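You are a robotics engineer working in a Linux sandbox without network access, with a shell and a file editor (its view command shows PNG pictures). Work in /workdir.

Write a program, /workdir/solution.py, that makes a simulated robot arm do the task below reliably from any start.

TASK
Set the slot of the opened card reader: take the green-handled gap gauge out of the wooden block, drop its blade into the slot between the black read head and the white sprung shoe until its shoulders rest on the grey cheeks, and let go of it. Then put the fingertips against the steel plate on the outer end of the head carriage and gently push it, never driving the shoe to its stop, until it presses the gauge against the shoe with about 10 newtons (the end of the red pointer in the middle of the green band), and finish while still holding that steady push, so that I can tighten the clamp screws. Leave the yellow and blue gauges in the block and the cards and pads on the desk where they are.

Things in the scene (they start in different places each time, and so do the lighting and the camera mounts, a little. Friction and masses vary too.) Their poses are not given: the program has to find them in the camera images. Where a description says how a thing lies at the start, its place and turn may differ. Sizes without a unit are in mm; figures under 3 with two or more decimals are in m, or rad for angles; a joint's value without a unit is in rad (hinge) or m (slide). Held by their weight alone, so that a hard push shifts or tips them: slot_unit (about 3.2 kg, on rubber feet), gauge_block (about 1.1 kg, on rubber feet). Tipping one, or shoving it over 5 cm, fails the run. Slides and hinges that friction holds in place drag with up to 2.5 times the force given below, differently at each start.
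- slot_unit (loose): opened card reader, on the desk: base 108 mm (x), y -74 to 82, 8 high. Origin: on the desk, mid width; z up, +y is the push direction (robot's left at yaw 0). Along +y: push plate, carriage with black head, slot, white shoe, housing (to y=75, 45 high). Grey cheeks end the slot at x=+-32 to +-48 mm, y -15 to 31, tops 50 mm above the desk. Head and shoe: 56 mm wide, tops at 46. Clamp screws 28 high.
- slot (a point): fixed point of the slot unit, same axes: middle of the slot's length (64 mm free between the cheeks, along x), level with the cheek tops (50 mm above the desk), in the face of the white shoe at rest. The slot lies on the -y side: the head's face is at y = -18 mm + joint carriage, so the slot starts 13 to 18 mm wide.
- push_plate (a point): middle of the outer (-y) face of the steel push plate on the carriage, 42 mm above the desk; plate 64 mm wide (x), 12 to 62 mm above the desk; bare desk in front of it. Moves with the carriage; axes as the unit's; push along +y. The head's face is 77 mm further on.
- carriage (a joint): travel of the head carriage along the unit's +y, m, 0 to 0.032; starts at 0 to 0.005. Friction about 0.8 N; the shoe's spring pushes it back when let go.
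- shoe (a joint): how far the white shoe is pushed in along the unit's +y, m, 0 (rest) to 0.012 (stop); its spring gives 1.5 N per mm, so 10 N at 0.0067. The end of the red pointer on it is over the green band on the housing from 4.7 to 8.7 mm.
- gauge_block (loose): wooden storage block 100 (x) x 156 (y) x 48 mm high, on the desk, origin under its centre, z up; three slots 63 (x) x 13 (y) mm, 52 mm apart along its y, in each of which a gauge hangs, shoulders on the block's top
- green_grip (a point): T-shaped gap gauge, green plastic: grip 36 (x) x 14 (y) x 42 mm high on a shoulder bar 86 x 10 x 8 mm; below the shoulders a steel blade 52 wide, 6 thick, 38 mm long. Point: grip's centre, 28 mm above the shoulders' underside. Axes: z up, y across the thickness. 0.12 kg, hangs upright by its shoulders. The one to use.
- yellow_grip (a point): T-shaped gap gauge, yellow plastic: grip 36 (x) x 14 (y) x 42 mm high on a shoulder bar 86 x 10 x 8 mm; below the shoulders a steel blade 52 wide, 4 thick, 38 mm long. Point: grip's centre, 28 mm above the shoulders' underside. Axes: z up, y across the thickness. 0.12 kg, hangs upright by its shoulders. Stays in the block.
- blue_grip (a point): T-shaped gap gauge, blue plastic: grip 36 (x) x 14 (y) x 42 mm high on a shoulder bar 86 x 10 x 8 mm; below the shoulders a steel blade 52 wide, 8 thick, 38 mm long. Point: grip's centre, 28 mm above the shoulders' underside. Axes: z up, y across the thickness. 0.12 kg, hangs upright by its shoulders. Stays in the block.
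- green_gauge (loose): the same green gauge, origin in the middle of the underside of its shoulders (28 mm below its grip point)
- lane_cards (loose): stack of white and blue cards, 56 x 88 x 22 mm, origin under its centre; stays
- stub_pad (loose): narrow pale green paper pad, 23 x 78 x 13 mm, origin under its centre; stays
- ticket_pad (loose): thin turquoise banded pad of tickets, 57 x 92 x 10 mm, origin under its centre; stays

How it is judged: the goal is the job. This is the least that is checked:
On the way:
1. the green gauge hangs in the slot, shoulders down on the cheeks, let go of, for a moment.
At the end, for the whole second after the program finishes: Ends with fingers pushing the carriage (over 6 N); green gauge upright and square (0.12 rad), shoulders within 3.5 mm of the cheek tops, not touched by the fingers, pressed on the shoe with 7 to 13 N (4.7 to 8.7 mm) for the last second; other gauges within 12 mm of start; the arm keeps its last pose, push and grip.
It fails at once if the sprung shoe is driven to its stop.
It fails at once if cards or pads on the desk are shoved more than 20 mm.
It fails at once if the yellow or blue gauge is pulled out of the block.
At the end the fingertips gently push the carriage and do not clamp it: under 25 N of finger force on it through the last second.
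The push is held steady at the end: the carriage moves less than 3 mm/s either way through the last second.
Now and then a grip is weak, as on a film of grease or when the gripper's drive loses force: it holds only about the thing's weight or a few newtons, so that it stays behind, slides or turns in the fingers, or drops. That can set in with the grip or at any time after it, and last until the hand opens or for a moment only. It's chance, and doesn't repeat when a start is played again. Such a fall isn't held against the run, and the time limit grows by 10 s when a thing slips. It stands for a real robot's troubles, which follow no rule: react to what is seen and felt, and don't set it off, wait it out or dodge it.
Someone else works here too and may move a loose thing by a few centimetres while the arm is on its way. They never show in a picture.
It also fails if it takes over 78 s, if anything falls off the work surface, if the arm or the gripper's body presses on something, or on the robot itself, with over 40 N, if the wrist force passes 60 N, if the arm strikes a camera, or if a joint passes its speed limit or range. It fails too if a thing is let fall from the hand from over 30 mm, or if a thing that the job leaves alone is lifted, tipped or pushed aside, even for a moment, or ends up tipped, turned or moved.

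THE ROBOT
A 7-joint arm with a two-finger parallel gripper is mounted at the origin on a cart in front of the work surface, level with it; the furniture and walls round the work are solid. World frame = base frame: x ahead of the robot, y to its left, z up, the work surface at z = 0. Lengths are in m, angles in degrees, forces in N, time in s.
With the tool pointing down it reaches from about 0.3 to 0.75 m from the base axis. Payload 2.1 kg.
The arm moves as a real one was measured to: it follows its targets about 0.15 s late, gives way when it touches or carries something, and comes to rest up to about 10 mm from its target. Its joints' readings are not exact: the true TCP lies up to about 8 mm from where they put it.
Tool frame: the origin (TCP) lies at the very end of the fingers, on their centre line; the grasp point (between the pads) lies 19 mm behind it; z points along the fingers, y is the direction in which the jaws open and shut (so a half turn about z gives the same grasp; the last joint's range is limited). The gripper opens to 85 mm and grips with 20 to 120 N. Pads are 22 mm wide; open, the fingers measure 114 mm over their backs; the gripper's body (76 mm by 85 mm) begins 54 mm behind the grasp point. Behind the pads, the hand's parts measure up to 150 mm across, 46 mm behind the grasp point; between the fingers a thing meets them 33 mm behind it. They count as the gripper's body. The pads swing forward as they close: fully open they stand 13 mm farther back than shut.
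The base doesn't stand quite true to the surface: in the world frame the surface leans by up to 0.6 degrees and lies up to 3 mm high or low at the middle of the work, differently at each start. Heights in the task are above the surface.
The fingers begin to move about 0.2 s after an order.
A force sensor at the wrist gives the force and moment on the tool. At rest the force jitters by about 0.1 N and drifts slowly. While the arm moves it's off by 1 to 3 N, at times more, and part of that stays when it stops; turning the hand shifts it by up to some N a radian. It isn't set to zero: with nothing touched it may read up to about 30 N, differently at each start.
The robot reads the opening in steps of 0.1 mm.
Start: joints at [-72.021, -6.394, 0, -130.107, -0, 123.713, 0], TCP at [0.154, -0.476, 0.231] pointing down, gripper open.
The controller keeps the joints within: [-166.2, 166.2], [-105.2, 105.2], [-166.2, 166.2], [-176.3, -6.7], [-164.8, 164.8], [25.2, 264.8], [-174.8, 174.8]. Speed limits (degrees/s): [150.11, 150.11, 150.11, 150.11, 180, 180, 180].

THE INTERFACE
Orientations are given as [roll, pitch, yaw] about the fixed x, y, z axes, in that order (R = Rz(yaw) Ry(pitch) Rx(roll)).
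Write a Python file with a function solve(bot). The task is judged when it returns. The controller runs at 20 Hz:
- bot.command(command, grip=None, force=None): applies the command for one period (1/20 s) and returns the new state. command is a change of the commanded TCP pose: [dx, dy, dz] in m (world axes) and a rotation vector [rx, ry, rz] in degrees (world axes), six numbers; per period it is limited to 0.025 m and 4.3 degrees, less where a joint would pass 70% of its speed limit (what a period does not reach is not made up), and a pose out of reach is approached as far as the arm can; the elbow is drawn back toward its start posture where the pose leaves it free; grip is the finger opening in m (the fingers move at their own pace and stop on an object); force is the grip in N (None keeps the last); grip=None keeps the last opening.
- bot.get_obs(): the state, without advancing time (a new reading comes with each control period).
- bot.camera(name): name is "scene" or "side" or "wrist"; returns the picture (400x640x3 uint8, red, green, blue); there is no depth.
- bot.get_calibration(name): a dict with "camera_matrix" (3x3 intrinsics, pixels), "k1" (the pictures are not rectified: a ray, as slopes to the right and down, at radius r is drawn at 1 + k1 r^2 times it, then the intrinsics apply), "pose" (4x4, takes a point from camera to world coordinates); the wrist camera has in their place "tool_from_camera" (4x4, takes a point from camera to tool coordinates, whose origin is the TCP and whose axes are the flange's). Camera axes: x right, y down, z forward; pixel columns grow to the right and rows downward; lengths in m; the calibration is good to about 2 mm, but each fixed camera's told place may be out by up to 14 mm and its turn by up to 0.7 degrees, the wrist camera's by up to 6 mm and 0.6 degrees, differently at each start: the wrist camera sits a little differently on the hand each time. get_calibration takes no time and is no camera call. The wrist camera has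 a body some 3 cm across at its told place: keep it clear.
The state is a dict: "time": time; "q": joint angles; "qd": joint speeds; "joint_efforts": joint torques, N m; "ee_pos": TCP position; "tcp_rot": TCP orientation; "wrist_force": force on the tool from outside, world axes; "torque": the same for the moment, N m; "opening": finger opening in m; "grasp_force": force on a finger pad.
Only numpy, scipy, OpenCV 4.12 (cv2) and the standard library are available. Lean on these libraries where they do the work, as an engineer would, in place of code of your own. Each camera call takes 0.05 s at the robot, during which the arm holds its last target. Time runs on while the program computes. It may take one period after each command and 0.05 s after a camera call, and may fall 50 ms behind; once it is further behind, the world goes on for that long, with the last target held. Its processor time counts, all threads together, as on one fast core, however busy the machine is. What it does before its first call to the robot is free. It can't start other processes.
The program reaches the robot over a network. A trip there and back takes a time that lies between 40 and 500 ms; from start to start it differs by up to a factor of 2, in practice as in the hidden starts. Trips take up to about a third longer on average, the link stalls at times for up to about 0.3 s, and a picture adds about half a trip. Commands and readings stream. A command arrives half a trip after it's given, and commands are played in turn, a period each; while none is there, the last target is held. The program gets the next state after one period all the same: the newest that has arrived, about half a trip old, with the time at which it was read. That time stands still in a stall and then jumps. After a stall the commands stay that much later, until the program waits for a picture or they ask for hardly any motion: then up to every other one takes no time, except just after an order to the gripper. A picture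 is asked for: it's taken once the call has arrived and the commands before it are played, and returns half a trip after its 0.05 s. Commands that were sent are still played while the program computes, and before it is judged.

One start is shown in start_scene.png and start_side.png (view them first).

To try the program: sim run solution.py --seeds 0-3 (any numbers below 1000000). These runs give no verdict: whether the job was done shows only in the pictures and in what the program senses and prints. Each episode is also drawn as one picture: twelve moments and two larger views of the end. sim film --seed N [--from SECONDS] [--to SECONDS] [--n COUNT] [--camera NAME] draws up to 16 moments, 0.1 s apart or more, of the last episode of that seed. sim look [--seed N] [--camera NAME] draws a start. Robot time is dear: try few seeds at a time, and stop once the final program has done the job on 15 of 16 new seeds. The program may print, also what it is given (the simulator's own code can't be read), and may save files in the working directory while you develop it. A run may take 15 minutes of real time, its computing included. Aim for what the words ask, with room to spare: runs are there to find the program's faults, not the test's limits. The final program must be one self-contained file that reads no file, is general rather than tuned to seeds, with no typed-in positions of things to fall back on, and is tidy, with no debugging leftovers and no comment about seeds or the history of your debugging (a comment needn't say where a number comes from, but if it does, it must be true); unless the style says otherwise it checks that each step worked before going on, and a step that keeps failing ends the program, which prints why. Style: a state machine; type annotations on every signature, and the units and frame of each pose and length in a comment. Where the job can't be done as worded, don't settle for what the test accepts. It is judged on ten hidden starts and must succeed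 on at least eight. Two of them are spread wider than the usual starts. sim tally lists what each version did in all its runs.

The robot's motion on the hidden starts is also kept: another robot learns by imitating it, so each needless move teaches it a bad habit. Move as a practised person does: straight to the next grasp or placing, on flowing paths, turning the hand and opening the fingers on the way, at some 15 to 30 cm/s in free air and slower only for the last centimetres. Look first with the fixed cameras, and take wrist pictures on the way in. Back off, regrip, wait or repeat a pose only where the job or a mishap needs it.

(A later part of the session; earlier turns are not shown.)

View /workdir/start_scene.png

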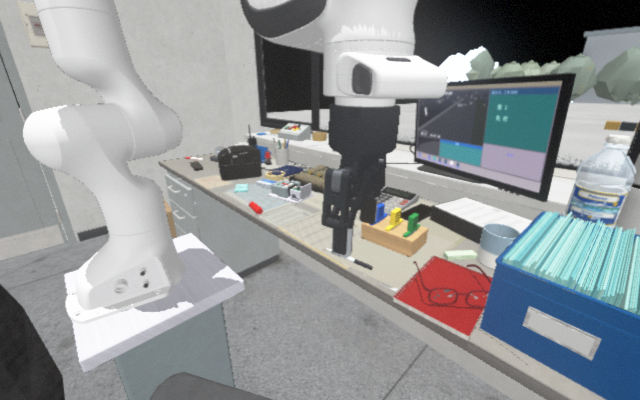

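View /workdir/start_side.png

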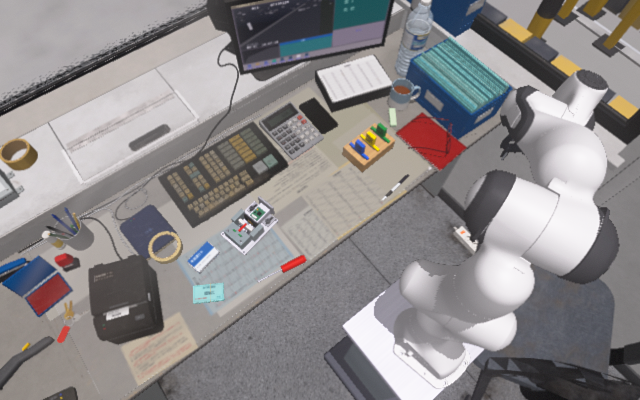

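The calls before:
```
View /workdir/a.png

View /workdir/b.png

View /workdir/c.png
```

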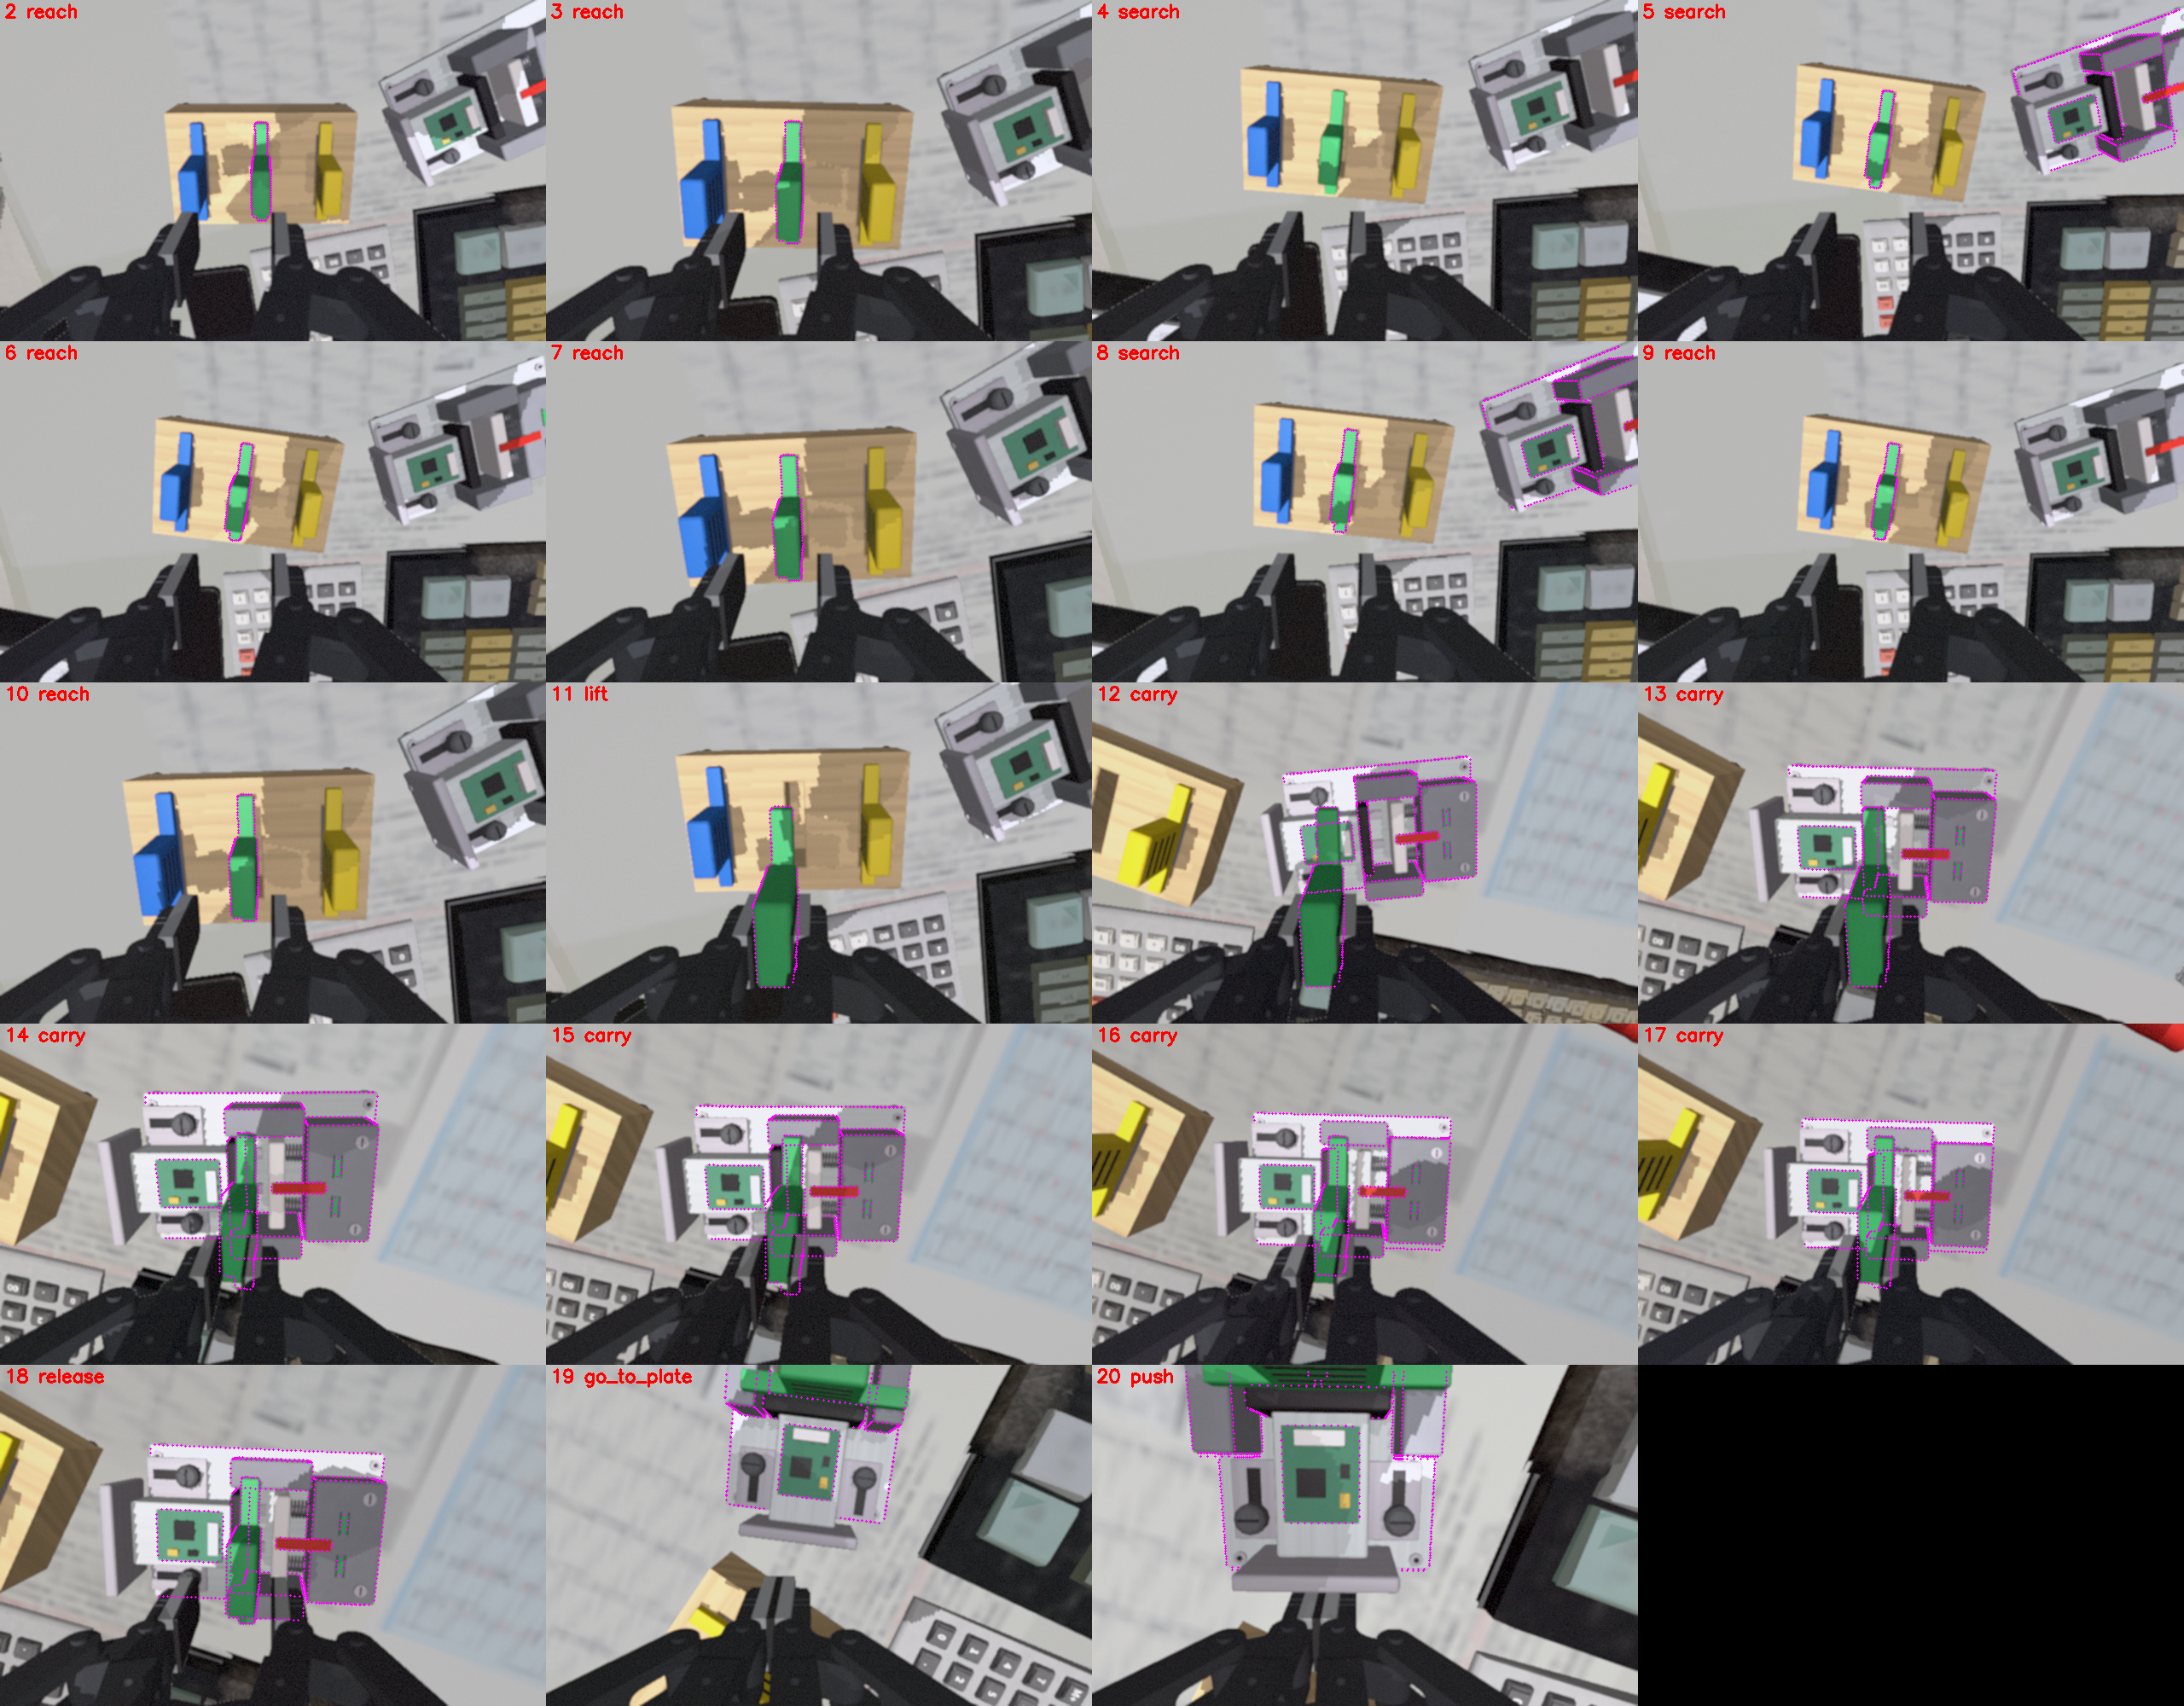

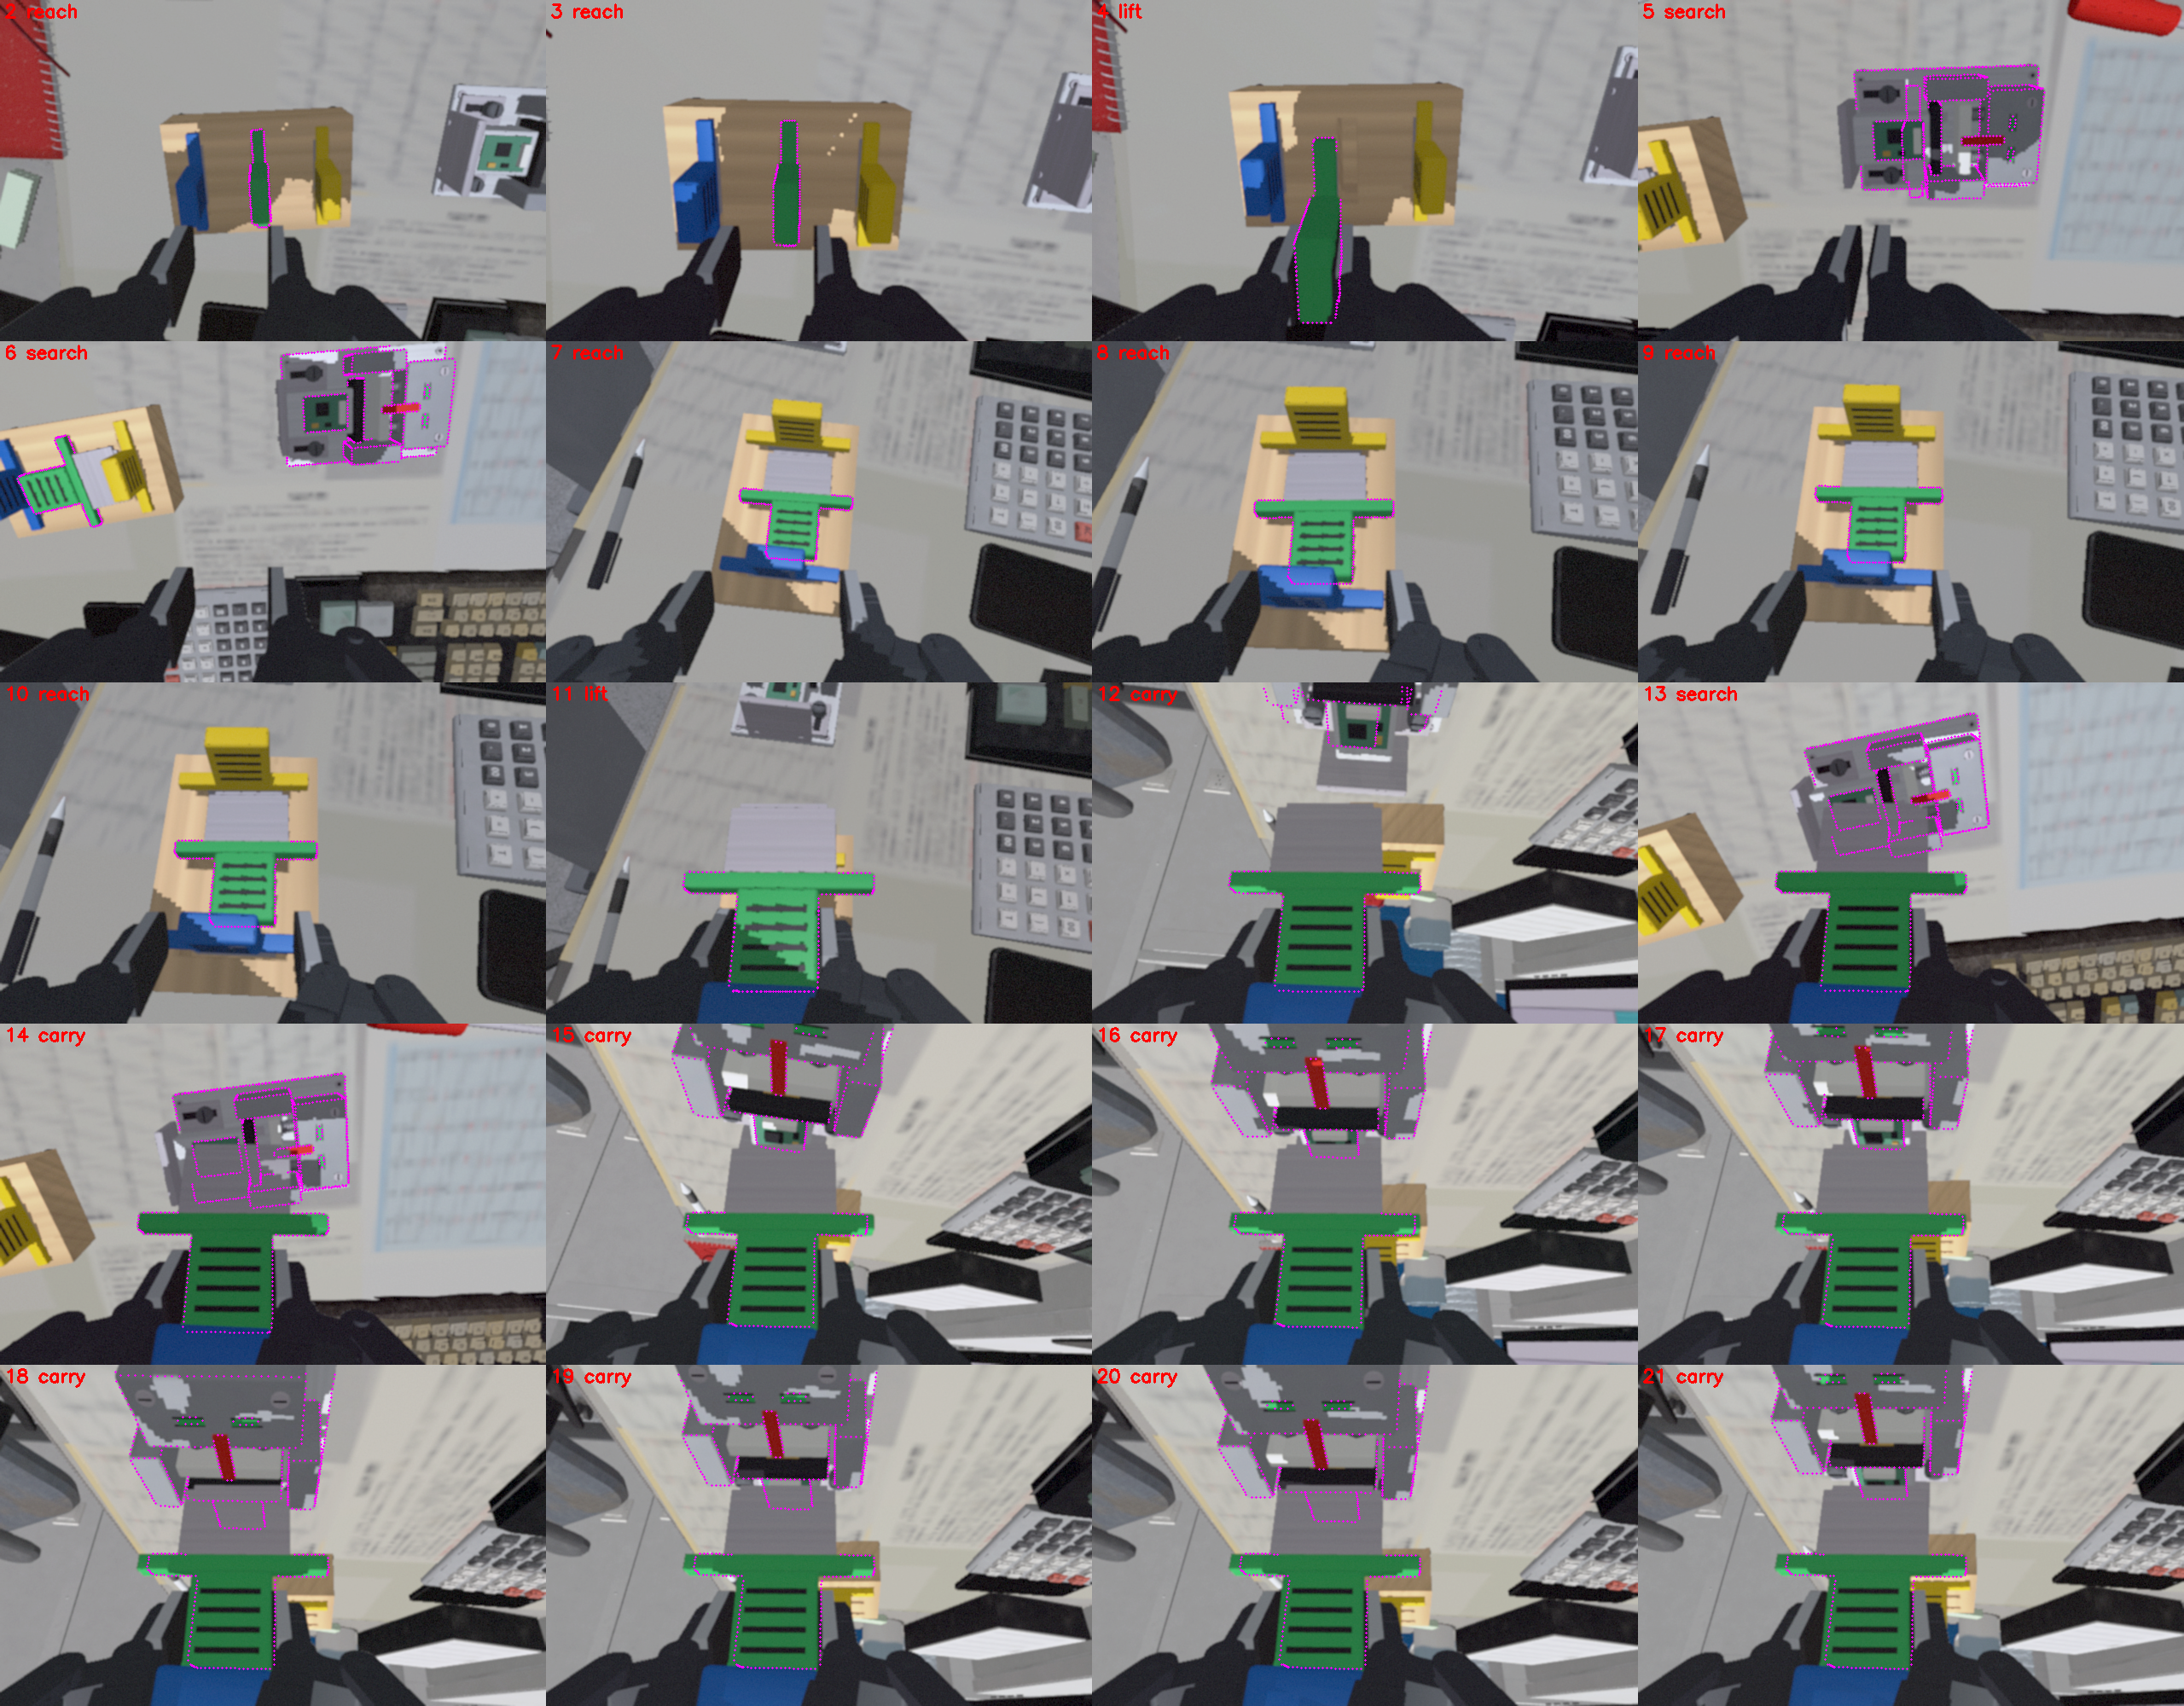

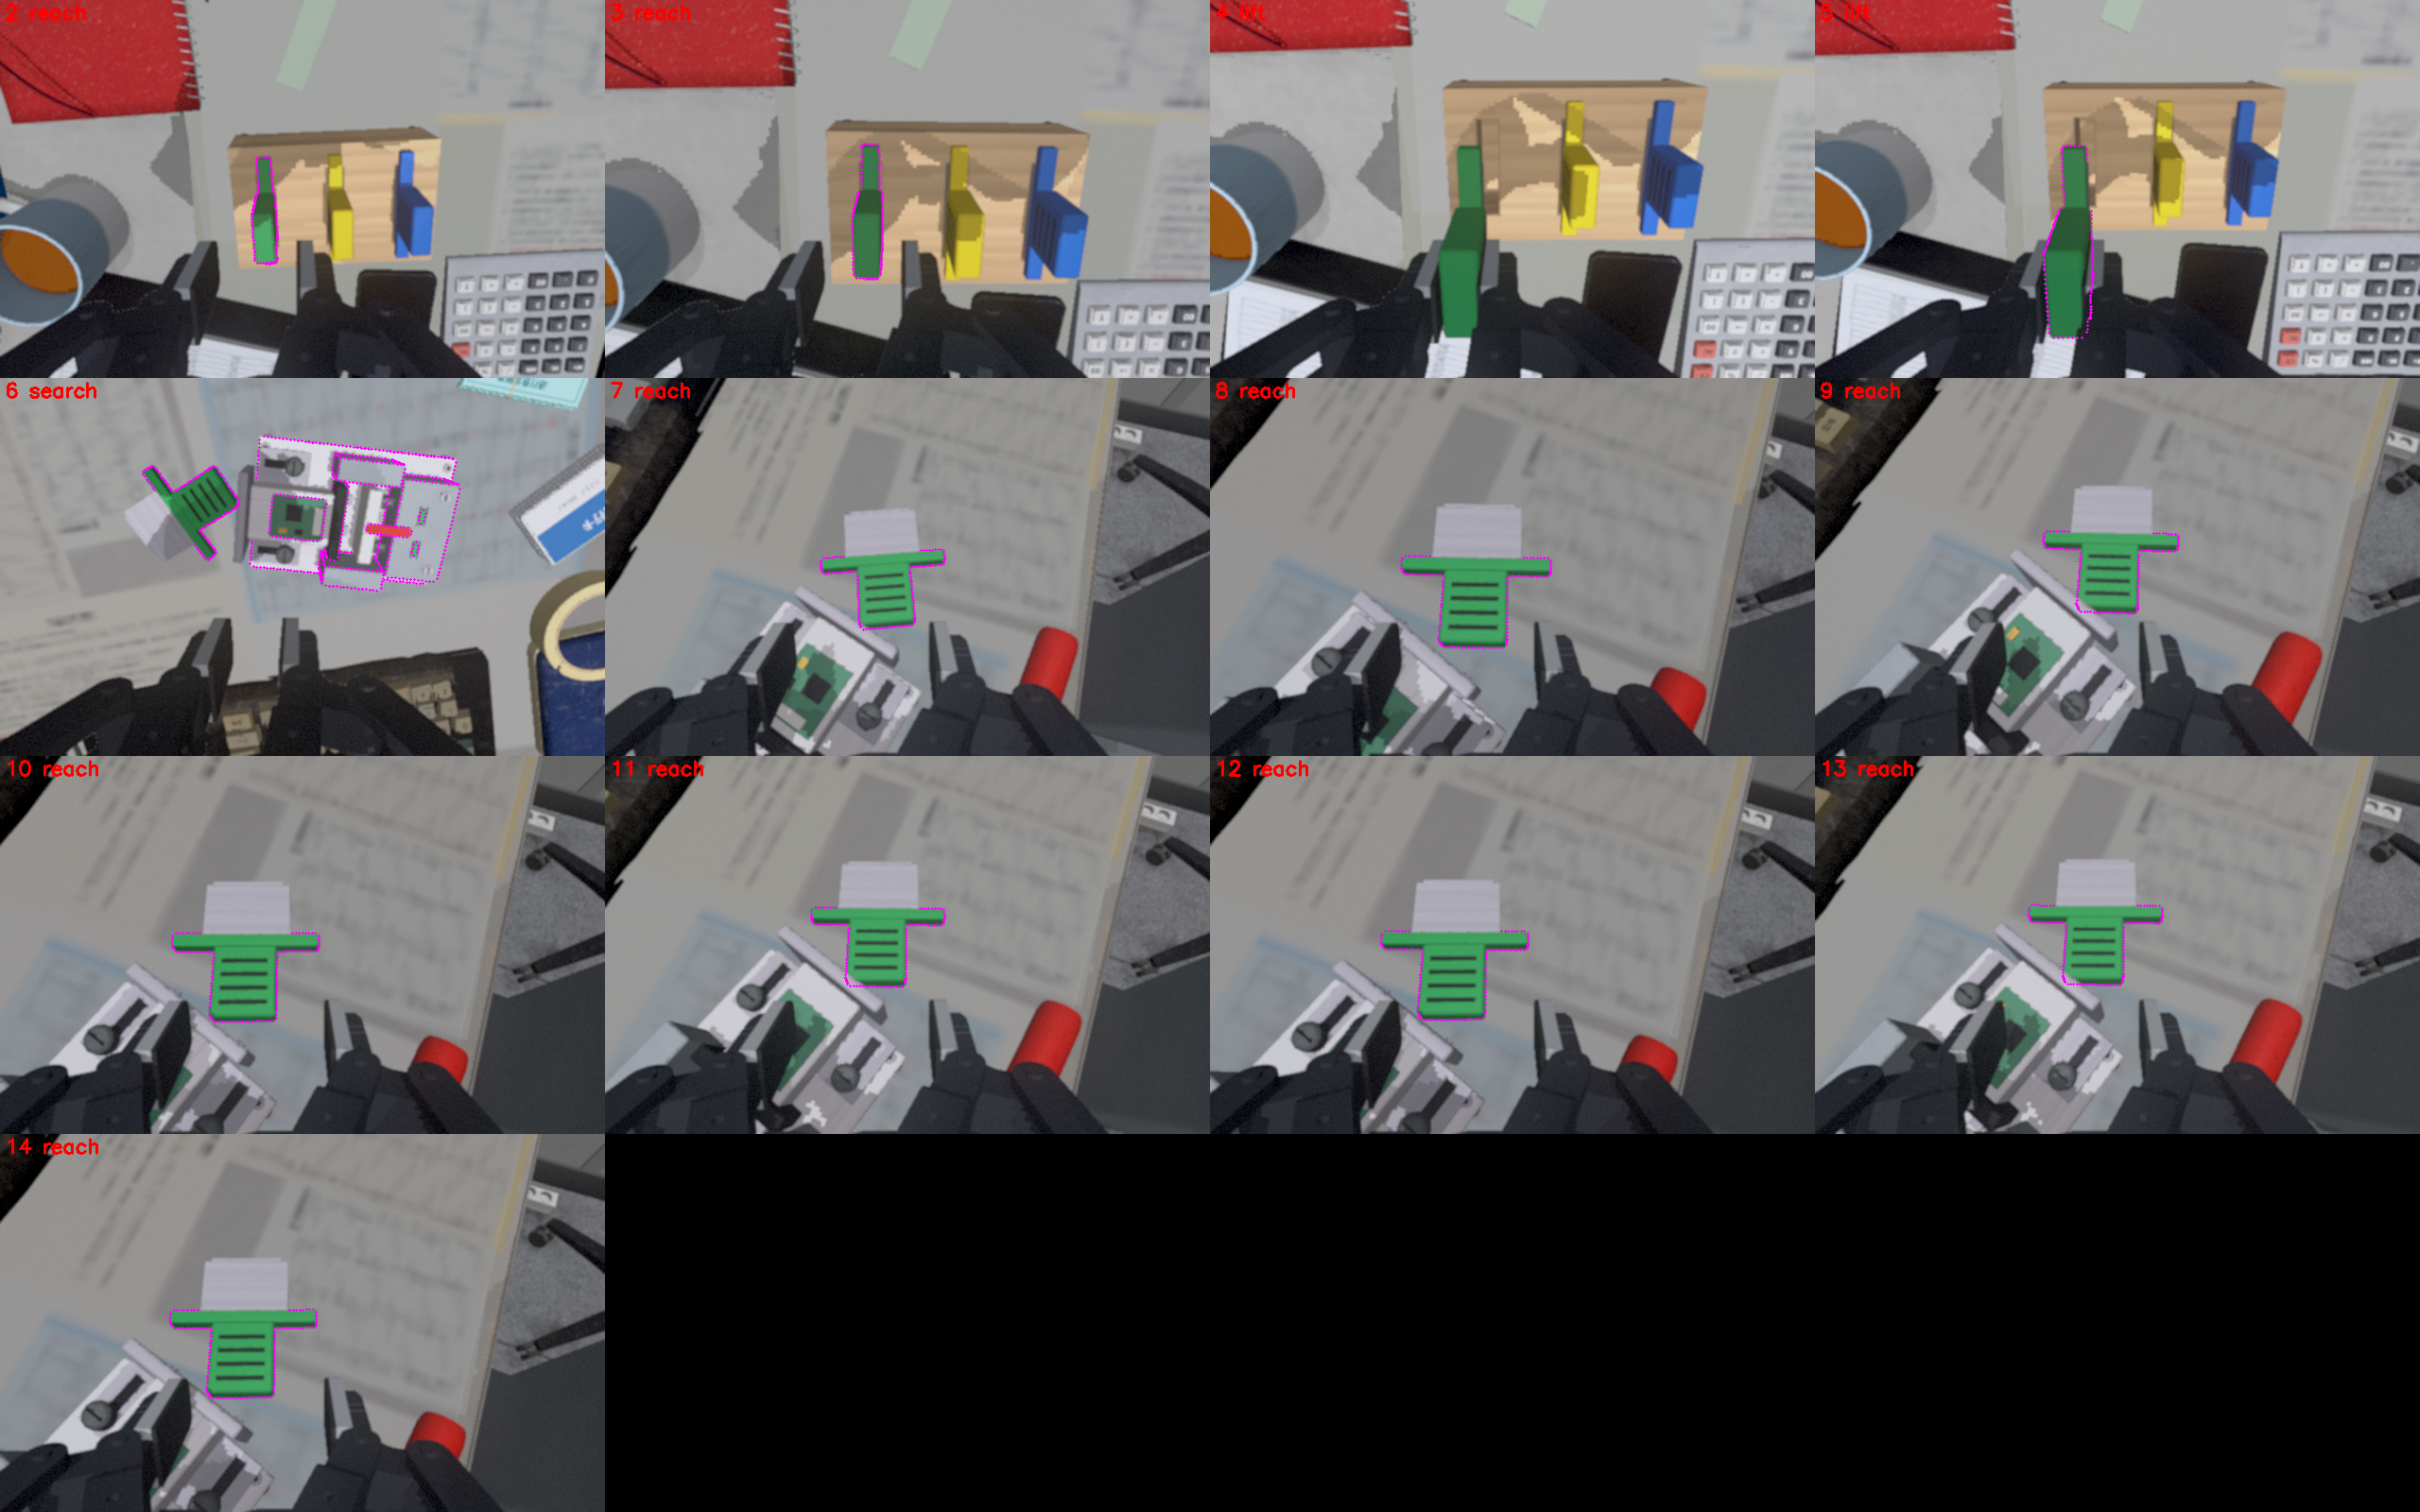

